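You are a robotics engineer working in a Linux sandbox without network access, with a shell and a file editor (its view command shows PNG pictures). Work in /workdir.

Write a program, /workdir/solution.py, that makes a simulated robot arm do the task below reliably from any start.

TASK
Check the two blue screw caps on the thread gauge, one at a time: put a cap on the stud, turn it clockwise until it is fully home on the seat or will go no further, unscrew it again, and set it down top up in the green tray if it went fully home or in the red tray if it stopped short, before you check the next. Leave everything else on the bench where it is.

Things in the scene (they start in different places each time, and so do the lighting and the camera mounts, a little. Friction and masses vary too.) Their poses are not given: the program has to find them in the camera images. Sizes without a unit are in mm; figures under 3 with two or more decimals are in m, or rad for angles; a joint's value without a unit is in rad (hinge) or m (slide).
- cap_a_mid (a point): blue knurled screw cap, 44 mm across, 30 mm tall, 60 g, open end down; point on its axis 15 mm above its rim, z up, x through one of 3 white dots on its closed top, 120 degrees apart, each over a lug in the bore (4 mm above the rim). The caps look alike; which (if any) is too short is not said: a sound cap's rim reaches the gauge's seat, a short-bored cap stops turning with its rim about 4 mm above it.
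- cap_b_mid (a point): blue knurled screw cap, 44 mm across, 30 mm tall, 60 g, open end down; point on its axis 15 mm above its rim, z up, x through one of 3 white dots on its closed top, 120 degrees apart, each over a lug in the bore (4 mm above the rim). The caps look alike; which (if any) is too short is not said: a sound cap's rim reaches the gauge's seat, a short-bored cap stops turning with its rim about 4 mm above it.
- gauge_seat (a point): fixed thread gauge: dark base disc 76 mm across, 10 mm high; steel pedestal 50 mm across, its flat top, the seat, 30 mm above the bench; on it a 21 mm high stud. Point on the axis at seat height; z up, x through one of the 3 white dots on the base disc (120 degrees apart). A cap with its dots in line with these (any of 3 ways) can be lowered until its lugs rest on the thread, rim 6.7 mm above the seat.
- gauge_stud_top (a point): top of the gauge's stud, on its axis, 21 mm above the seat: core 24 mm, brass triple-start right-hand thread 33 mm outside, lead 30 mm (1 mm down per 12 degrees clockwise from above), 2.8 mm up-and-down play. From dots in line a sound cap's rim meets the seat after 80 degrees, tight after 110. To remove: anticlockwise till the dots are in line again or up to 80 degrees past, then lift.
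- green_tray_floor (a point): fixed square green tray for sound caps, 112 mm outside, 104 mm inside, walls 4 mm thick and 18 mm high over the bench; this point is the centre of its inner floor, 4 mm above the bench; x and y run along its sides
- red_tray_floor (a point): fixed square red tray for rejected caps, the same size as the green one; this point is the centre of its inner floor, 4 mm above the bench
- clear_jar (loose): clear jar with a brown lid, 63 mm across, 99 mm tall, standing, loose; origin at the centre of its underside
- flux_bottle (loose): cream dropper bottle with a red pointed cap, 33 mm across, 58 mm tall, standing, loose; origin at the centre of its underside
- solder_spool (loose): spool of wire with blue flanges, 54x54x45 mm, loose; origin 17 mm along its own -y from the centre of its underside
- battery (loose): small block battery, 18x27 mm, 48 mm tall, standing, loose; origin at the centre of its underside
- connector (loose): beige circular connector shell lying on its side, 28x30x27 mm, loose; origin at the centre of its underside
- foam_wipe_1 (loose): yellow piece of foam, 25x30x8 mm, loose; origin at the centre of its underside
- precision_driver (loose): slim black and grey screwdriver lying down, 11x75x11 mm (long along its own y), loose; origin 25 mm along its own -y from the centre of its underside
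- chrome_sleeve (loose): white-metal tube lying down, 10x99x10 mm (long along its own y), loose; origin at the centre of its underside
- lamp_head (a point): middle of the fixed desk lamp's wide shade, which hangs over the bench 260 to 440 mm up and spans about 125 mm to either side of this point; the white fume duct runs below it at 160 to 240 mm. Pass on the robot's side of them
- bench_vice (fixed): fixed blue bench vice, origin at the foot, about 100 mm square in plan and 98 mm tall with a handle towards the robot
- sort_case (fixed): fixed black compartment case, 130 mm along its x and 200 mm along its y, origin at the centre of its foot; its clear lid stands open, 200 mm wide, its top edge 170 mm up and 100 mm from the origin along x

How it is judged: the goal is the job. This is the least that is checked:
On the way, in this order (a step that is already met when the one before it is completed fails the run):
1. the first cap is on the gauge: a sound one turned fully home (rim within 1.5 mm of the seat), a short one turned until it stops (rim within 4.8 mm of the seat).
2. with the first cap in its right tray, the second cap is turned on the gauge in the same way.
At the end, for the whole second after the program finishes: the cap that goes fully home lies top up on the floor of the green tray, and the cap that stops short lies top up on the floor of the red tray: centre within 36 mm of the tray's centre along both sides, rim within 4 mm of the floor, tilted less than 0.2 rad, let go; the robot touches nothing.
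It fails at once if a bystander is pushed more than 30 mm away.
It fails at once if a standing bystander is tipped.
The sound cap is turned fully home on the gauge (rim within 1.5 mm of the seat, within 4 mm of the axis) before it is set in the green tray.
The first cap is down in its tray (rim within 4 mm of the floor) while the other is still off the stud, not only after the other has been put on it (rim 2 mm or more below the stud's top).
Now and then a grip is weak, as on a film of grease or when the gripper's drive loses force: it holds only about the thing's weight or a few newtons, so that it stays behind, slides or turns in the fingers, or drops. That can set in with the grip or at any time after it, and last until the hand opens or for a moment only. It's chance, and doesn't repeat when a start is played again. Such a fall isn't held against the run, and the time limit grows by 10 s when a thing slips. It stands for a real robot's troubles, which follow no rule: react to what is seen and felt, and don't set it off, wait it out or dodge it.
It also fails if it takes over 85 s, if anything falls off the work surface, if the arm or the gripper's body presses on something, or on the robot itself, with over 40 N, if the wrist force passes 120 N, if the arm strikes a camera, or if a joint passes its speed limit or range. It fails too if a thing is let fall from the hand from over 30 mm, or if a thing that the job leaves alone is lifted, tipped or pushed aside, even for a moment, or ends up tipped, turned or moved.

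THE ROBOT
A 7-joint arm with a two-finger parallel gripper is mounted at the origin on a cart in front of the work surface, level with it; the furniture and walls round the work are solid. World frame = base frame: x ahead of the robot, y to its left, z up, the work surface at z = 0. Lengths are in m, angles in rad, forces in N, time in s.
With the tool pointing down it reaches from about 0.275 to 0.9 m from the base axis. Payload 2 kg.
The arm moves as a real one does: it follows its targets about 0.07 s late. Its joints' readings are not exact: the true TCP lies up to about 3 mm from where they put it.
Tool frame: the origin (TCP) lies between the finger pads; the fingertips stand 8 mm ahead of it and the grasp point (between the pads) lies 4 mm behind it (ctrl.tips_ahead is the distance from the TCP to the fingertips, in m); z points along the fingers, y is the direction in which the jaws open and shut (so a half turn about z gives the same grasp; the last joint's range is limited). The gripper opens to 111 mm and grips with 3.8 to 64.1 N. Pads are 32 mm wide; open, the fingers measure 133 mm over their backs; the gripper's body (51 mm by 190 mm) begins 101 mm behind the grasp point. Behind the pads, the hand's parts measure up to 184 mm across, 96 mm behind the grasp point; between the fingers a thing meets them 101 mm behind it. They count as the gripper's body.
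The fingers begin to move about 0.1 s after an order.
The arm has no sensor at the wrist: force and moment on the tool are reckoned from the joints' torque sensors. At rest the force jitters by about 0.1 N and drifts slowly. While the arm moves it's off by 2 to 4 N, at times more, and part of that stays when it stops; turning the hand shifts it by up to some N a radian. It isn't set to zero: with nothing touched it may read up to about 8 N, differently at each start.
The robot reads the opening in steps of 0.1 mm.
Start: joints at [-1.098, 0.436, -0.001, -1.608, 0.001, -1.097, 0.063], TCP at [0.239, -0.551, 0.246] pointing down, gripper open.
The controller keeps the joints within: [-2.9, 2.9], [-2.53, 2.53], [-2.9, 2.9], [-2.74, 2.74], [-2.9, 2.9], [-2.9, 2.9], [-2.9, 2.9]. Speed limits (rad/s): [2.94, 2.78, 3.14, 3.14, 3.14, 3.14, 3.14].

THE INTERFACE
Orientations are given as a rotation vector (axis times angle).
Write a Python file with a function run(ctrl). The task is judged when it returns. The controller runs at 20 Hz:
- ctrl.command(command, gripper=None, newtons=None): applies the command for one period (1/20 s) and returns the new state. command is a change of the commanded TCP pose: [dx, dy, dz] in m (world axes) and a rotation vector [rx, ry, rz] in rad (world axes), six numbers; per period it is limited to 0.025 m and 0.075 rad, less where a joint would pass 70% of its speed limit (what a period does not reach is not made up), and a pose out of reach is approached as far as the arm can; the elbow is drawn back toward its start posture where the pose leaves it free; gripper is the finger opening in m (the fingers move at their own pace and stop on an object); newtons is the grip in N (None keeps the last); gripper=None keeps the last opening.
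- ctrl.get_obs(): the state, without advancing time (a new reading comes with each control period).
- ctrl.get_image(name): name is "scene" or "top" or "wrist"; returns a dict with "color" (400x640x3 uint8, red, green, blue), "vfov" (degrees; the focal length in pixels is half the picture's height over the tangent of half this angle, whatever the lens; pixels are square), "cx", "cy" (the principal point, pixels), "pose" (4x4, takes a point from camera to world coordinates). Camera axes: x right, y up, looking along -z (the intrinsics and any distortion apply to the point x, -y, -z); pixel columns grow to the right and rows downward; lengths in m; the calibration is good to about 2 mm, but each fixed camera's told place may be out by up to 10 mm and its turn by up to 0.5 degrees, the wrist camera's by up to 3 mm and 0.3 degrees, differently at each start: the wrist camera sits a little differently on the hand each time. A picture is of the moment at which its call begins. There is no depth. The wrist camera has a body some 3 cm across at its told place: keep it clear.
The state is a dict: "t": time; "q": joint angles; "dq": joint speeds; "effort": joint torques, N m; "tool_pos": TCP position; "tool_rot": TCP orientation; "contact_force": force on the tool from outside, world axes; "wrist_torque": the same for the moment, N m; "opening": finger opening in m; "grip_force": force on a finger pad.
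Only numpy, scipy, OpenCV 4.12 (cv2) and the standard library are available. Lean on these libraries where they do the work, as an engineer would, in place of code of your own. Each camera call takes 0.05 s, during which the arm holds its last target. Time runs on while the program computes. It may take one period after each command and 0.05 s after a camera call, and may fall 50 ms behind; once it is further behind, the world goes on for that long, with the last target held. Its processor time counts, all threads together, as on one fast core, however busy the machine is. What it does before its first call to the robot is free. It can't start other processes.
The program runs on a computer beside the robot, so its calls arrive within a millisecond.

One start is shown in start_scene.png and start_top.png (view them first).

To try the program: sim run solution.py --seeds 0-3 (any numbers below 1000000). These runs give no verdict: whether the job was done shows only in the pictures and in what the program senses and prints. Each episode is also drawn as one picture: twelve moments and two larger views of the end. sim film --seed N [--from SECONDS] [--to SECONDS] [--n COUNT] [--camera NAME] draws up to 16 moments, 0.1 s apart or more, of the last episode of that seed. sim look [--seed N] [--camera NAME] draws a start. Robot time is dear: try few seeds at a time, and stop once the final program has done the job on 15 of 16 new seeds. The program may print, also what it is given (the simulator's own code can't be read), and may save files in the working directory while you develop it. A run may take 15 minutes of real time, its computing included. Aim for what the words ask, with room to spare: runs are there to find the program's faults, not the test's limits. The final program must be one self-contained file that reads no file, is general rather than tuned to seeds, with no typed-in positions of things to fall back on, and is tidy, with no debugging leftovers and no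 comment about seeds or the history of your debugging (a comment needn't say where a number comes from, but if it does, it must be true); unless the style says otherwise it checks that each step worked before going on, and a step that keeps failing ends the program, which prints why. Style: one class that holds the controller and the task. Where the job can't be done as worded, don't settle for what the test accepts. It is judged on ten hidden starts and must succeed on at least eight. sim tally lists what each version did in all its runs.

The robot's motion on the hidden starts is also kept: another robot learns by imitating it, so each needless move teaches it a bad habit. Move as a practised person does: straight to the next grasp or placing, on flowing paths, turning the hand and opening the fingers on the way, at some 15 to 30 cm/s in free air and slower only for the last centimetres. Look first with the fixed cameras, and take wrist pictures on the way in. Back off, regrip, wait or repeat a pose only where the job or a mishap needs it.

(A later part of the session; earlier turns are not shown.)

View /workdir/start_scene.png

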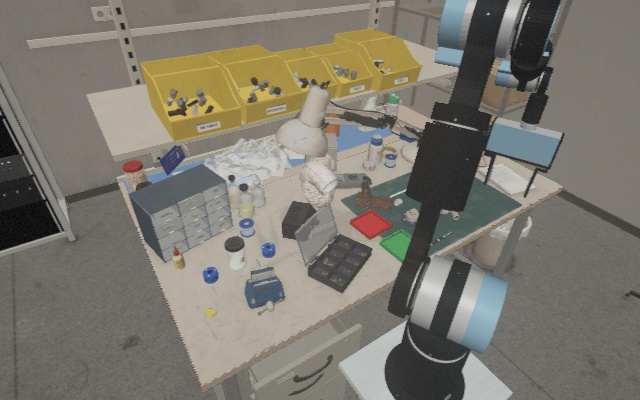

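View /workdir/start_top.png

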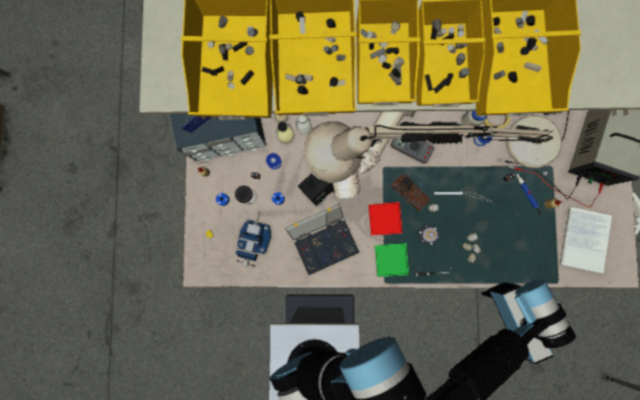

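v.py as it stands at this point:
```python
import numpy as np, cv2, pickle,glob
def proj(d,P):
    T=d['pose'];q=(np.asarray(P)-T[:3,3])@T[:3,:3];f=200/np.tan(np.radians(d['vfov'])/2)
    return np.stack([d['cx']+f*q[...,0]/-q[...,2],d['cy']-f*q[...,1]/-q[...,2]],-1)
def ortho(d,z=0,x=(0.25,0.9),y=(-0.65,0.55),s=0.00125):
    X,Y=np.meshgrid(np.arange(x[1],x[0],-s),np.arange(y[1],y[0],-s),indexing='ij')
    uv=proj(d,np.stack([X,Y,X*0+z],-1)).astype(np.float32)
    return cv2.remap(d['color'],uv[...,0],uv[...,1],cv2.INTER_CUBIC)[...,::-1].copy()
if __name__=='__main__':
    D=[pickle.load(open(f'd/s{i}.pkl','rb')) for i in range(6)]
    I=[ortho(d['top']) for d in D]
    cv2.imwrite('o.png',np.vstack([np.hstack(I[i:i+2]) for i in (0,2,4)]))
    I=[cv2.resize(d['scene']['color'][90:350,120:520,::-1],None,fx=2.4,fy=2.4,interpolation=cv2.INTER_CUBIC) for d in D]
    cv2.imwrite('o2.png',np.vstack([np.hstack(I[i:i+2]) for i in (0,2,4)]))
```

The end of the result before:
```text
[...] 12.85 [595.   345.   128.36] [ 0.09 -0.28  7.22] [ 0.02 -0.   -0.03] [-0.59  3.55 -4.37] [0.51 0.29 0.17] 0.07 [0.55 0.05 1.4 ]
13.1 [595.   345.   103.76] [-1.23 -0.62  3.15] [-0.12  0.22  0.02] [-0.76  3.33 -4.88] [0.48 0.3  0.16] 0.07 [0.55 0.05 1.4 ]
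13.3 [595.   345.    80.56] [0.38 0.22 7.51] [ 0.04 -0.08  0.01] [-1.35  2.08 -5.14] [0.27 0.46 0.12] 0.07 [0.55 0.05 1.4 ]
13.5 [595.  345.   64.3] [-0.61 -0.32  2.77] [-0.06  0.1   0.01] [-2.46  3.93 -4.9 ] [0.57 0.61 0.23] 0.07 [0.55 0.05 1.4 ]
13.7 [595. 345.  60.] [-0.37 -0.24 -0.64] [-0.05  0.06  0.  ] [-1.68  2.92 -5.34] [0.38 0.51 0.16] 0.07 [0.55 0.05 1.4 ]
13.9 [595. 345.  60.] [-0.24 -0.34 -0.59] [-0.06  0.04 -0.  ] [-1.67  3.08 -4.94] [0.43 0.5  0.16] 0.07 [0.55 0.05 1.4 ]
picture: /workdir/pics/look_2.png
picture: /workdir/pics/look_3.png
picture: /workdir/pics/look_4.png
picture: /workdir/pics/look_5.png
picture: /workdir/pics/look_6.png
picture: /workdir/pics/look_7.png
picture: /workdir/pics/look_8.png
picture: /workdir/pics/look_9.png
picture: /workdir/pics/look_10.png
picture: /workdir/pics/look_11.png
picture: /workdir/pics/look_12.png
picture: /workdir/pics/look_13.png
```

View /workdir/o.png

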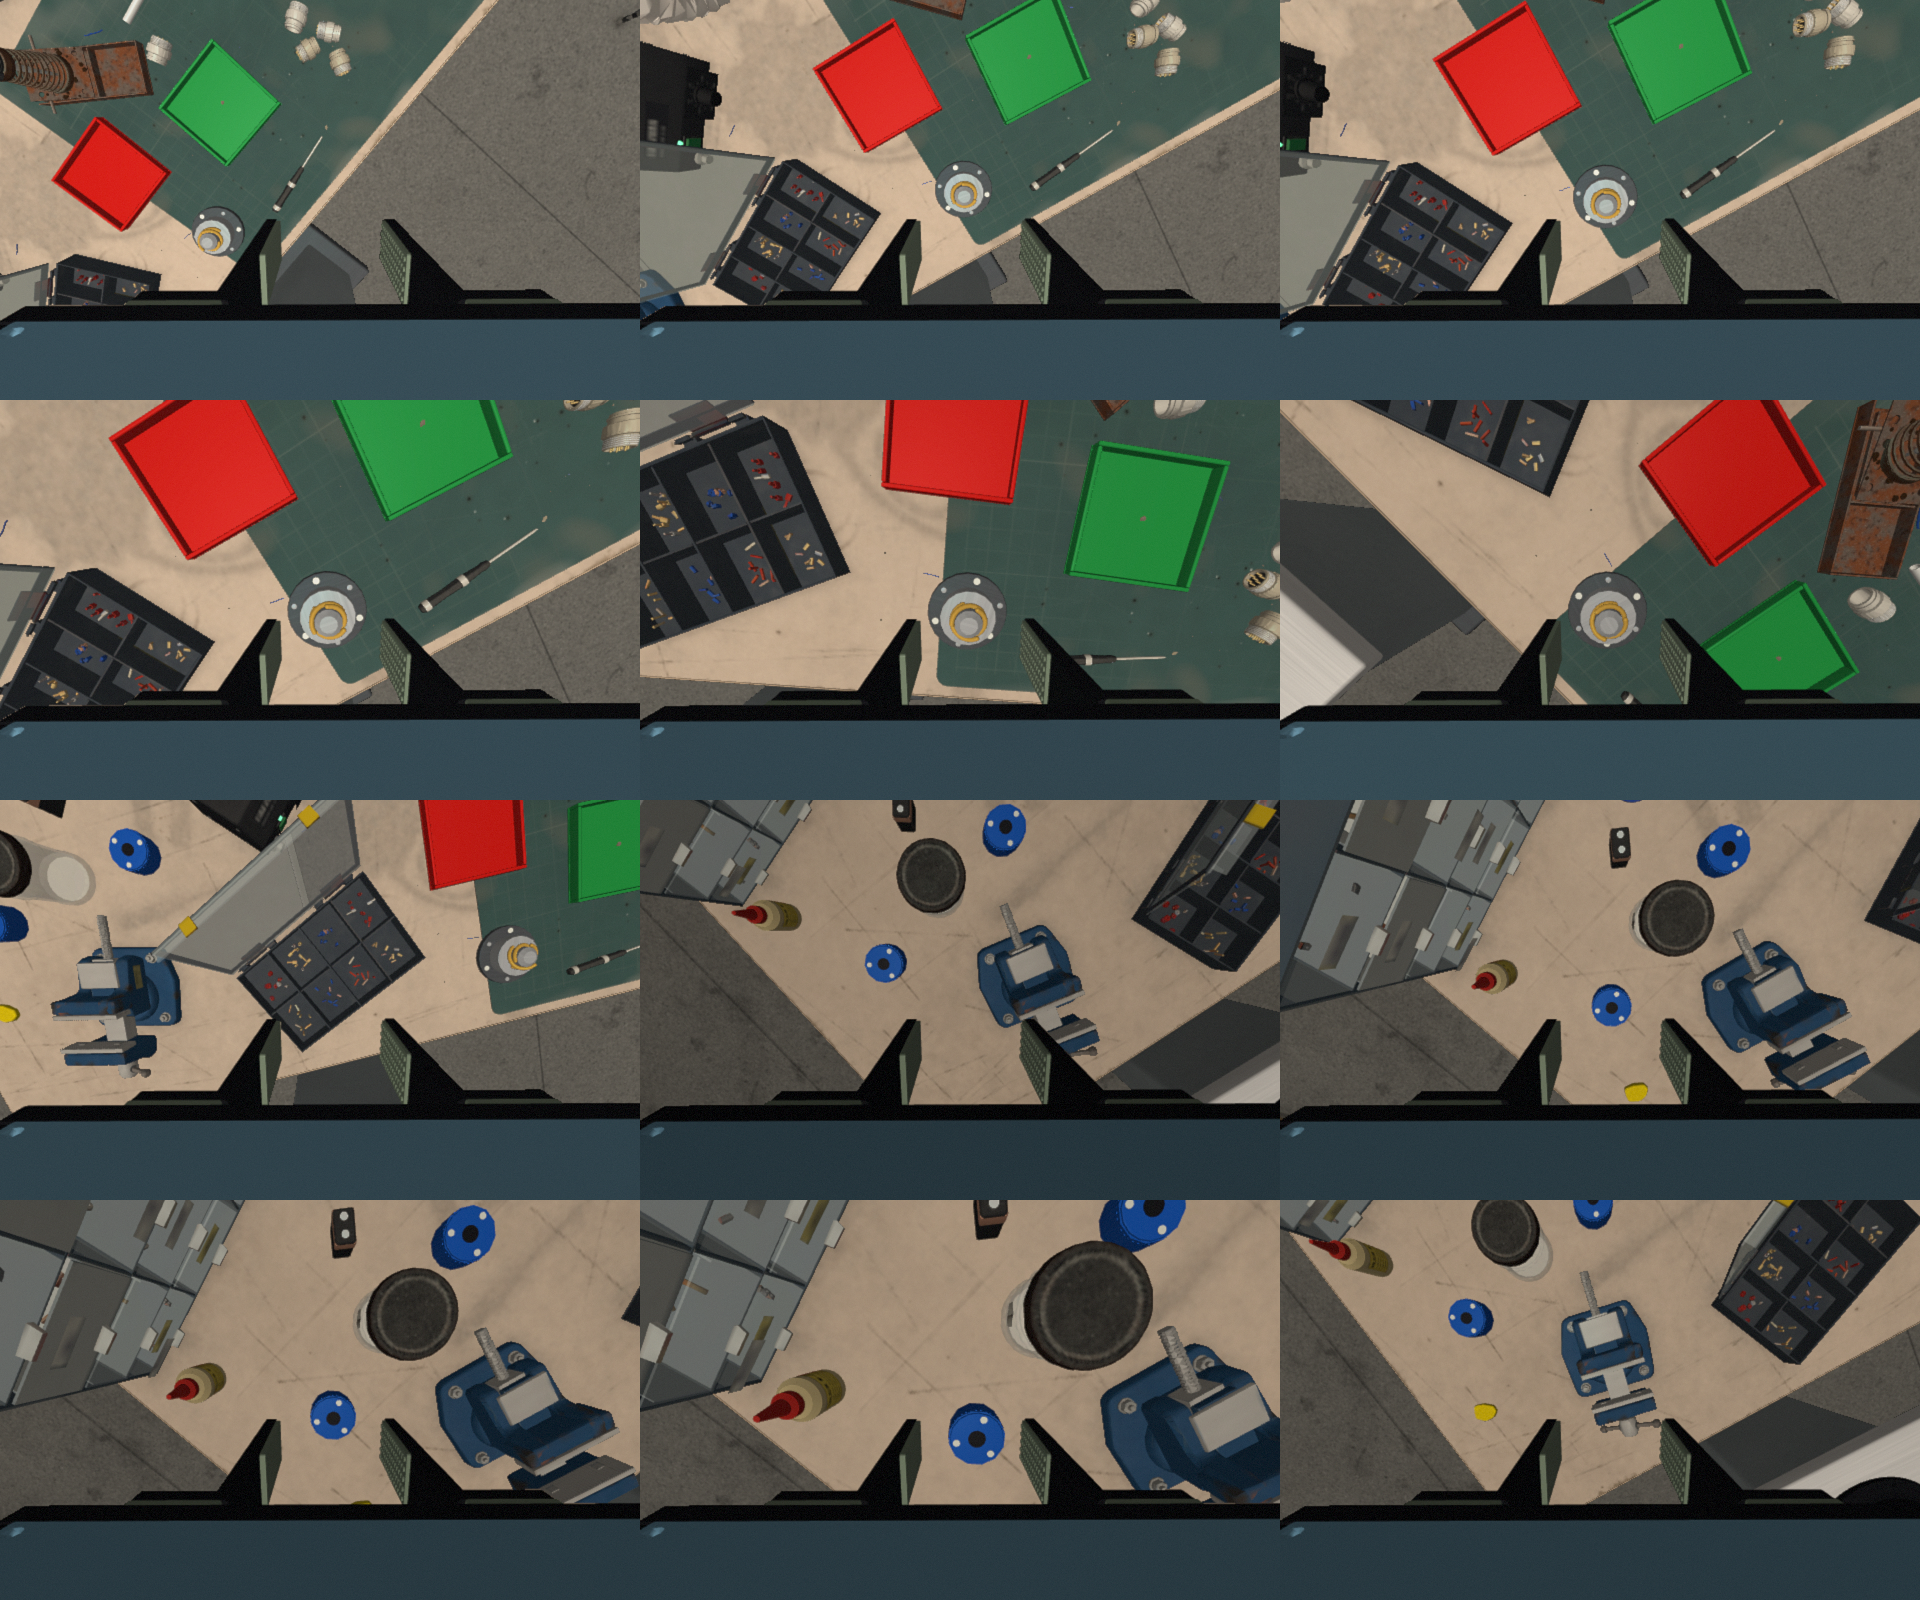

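```bash
cd /workdir; cat > v3.py <<'E'
from v import *
from scipy.spatial.transform import Rotation as R
L,I=pickle.load(open('d/ex1.pkl','rb'))
def o_(i,c,z): return ortho(I[i][1],z,(c[0]-.05,c[0]+.05),(c[1]-.05,c[1]+.05),.00025)[:400,:400]
A=[o_(i,(.38,-.275),.01) for i in (0,1,2,3,4,5,7,8)]+[o_(i,(.595,.345),.03) for i in (9,11,12,13)]
B=cv2.resize(I[3][1]['color'][190:315,230:430,::-1],None,fx=8,fy=8,interpolation=cv2.INTER_CUBIC)
cv2.imwrite('o.png',np.vstack([np.hstack(A[i:i+4]) for i in (0,4,8)]+[B]))
for o,d in I[:4]:
    T=np.eye(4);T[:3,:3]=R.from_rotvec(o['tool_rot']).as_matrix();T[:3,3]=o['tool_pos'];print((np.linalg.inv(T)@d['pose']).round(5))
J=[cv2.imread(f'pics/look_{i}.png') for i in range(2,14)];print(J[0].shape)
J=[cv2.resize(cv2.resize(j,(640,400))[100:310,160:520],None,fx=1.75,fy=1.75) for j in J]
cv2.imwrite('o2.png',np.vstack([np.hstack(J[i:i+3]) for i in (0,3,6,9)]))
E
python3 v3.py
```

View /workdir/o.png

View /workdir/o2.png

View /workdir/pics/film_7_0.png

```text
[[-6.3000e-04  9.7324e-01  2.2979e-01  7.1740e-02]
 [ 1.0000e+00  6.5000e-04 -3.0000e-05 -7.2300e-03]
 [-1.8000e-04  2.2979e-01 -9.7324e-01 -1.8845e-01]
 [ 0.0000e+00  0.0000e+00  0.0000e+00  1.0000e+00]]
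[[-6.2000e-04  9.7324e-01  2.2978e-01  7.1740e-02]
 [ 1.0000e+00  6.5000e-04 -4.0000e-05 -7.2300e-03]
 [-1.8000e-04  2.2978e-01 -9.7324e-01 -1.8845e-01]
 [ 0.0000e+00  0.0000e+00  0.0000e+00  1.0000e+00]]
[[-6.2000e-04  9.7324e-01  2.2978e-01  7.1740e-02]
 [ 1.0000e+00  6.5000e-04 -3.0000e-05 -7.2300e-03]
 [-1.8000e-04  2.2978e-01 -9.7324e-01 -1.8845e-01]
 [ 0.0000e+00  0.0000e+00  0.0000e+00  1.0000e+00]]
[[-6.2000e-04  9.7324e-01  2.2979e-01  7.1740e-02]
 [ 1.0000e+00  6.5000e-04 -3.0000e-05 -7.2300e-03]
 [-1.8000e-04  2.2979e-01 -9.7324e-01 -1.8845e-01]
 [ 0.0000e+00  0.0000e+00  0.0000e+00  1.0000e+00]]
(400, 640, 3)
```

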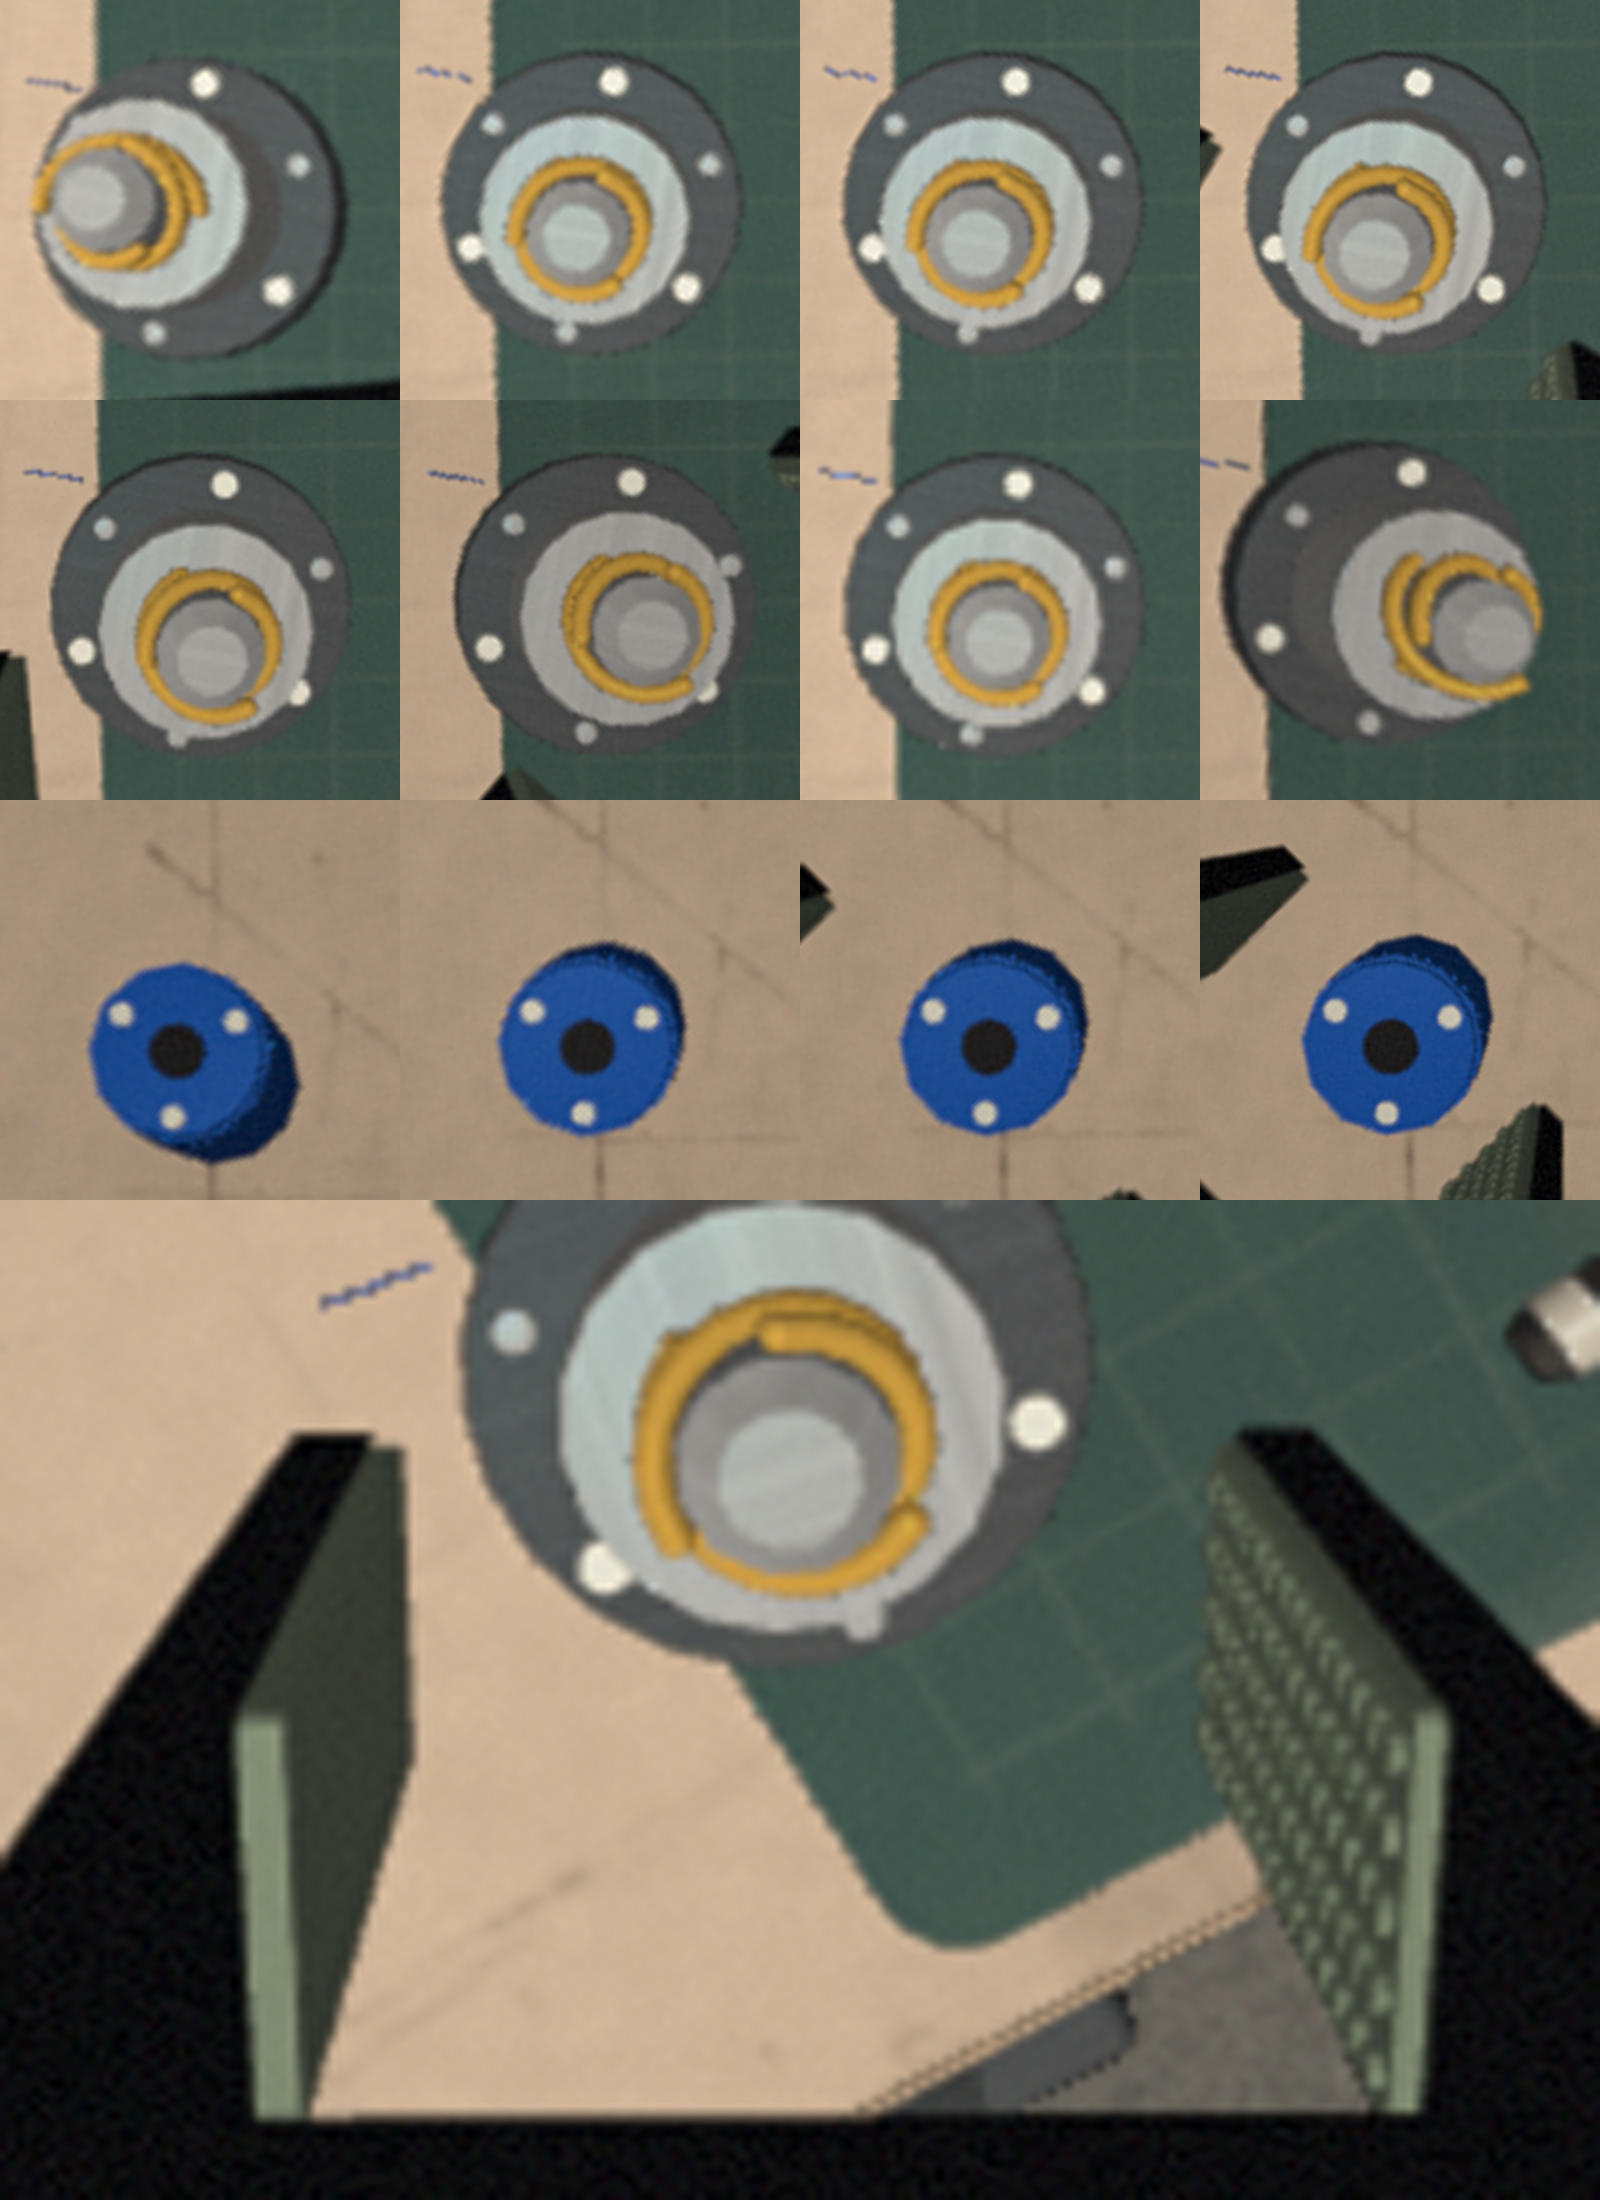

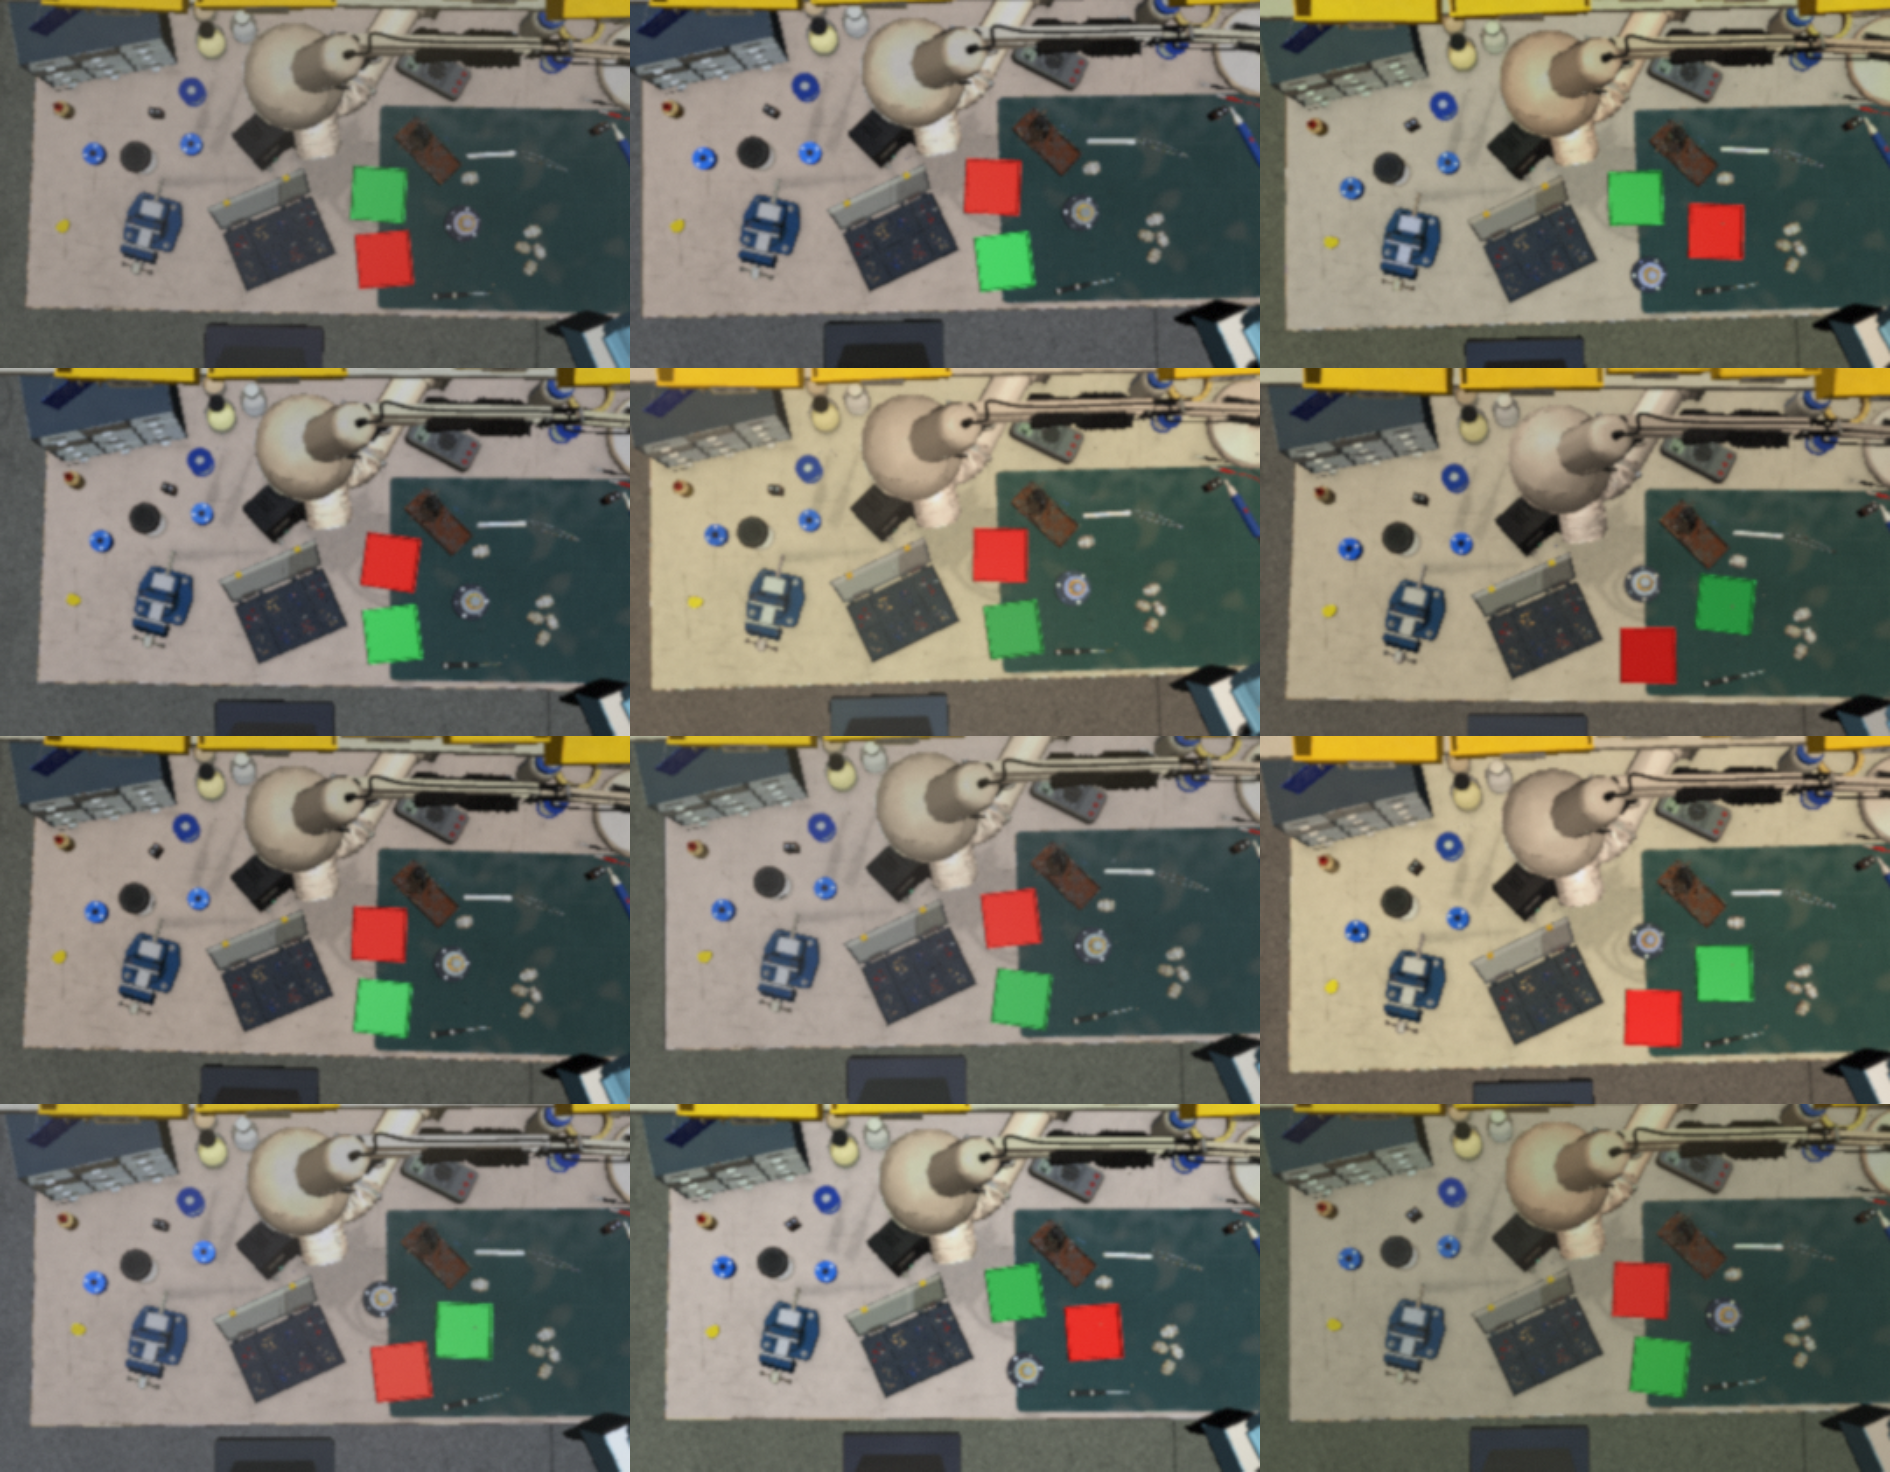

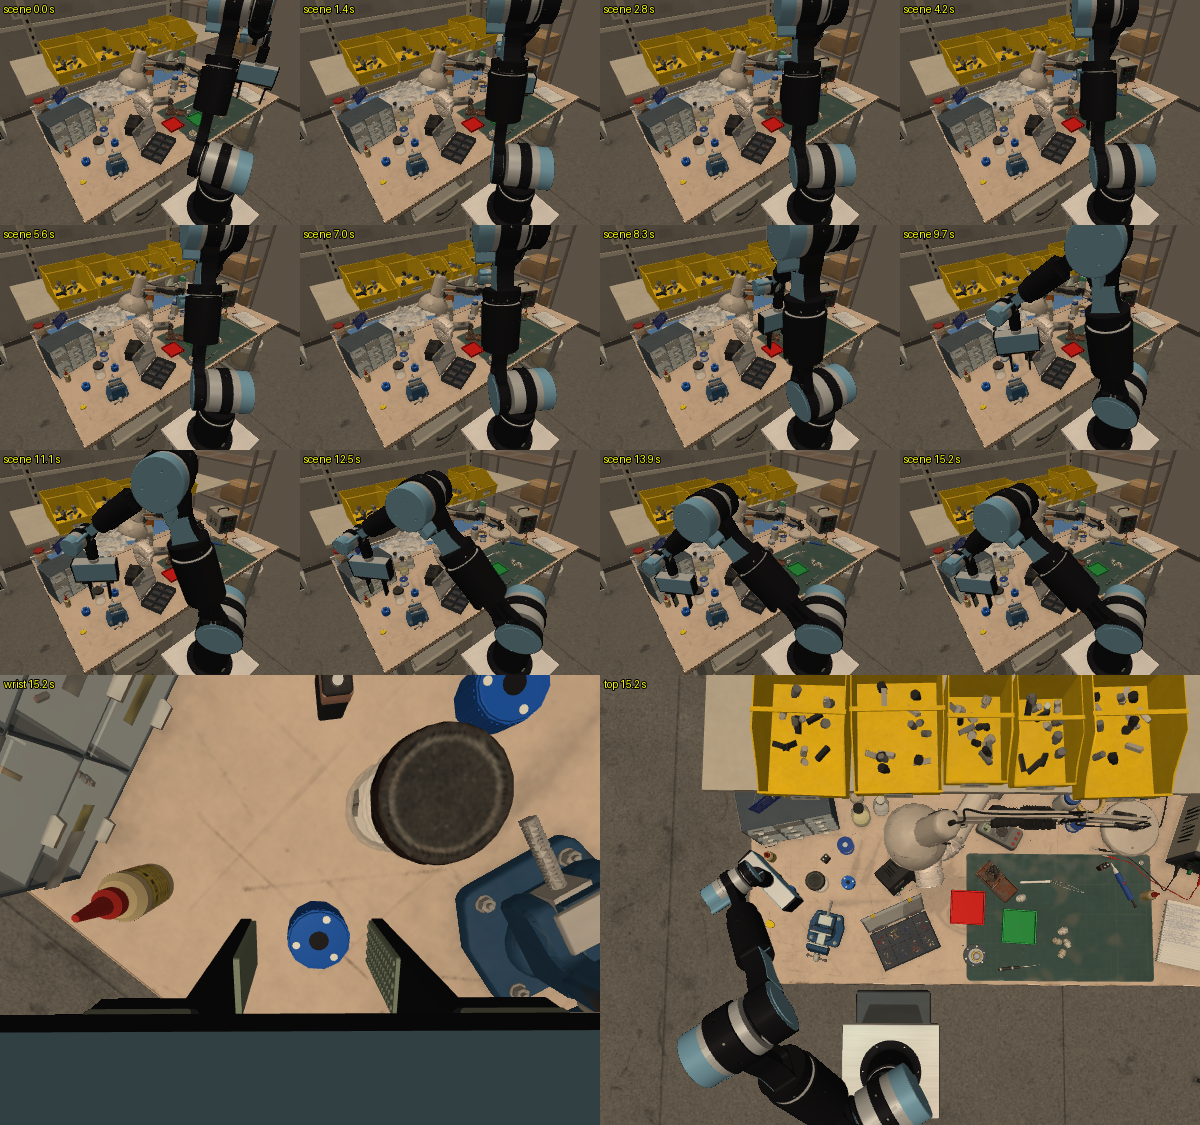

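```bash
cd /workdir; cat > v4.py <<'E'
from v import *
from scipy.spatial.transform import Rotation as R
D=pickle.load(open('d/s0.pkl','rb'));L,I=pickle.load(open('d/ex1.pkl','rb'))
rows=[]
for d in (D['top'],D['scene'],I[7][1]):
  r=[]
  for z in (.0,.16,.2,.24):
    a=ortho(d,z,(.42,.78),(-.36,.0),.0008)[:450,:450].copy()
    for k in range(9,16): cv2.line(a,(0,int((.78-k*.05)/.0008)),(450,int((.78-k*.05)/.0008)),(255,255,0),1); cv2.putText(a,f'{k*.05:.2f}',(0,int((.78-k*.05)/.0008)),0,.4,(0,0,255))
    for k in range(1,8): cv2.line(a,(int(k*.05/.0008),0),(int(k*.05/.0008),450),(255,255,0),1)
    cv2.circle(a,(int(.25/.0008),int(.24/.0008)),int(.098/.0008),(0,255,255),1)
    r.append(a)
  rows.append(np.hstack(r))
cv2.imwrite('o.png',np.vstack(rows))
a=ortho(I[13][1],.03,(.583-.03,.583+.03),(.3475-.03,.3475+.03),.0001);cv2.imwrite('o2.png',a)
E
python3 v4.py
```

View /workdir/o.png

View /workdir/o2.png

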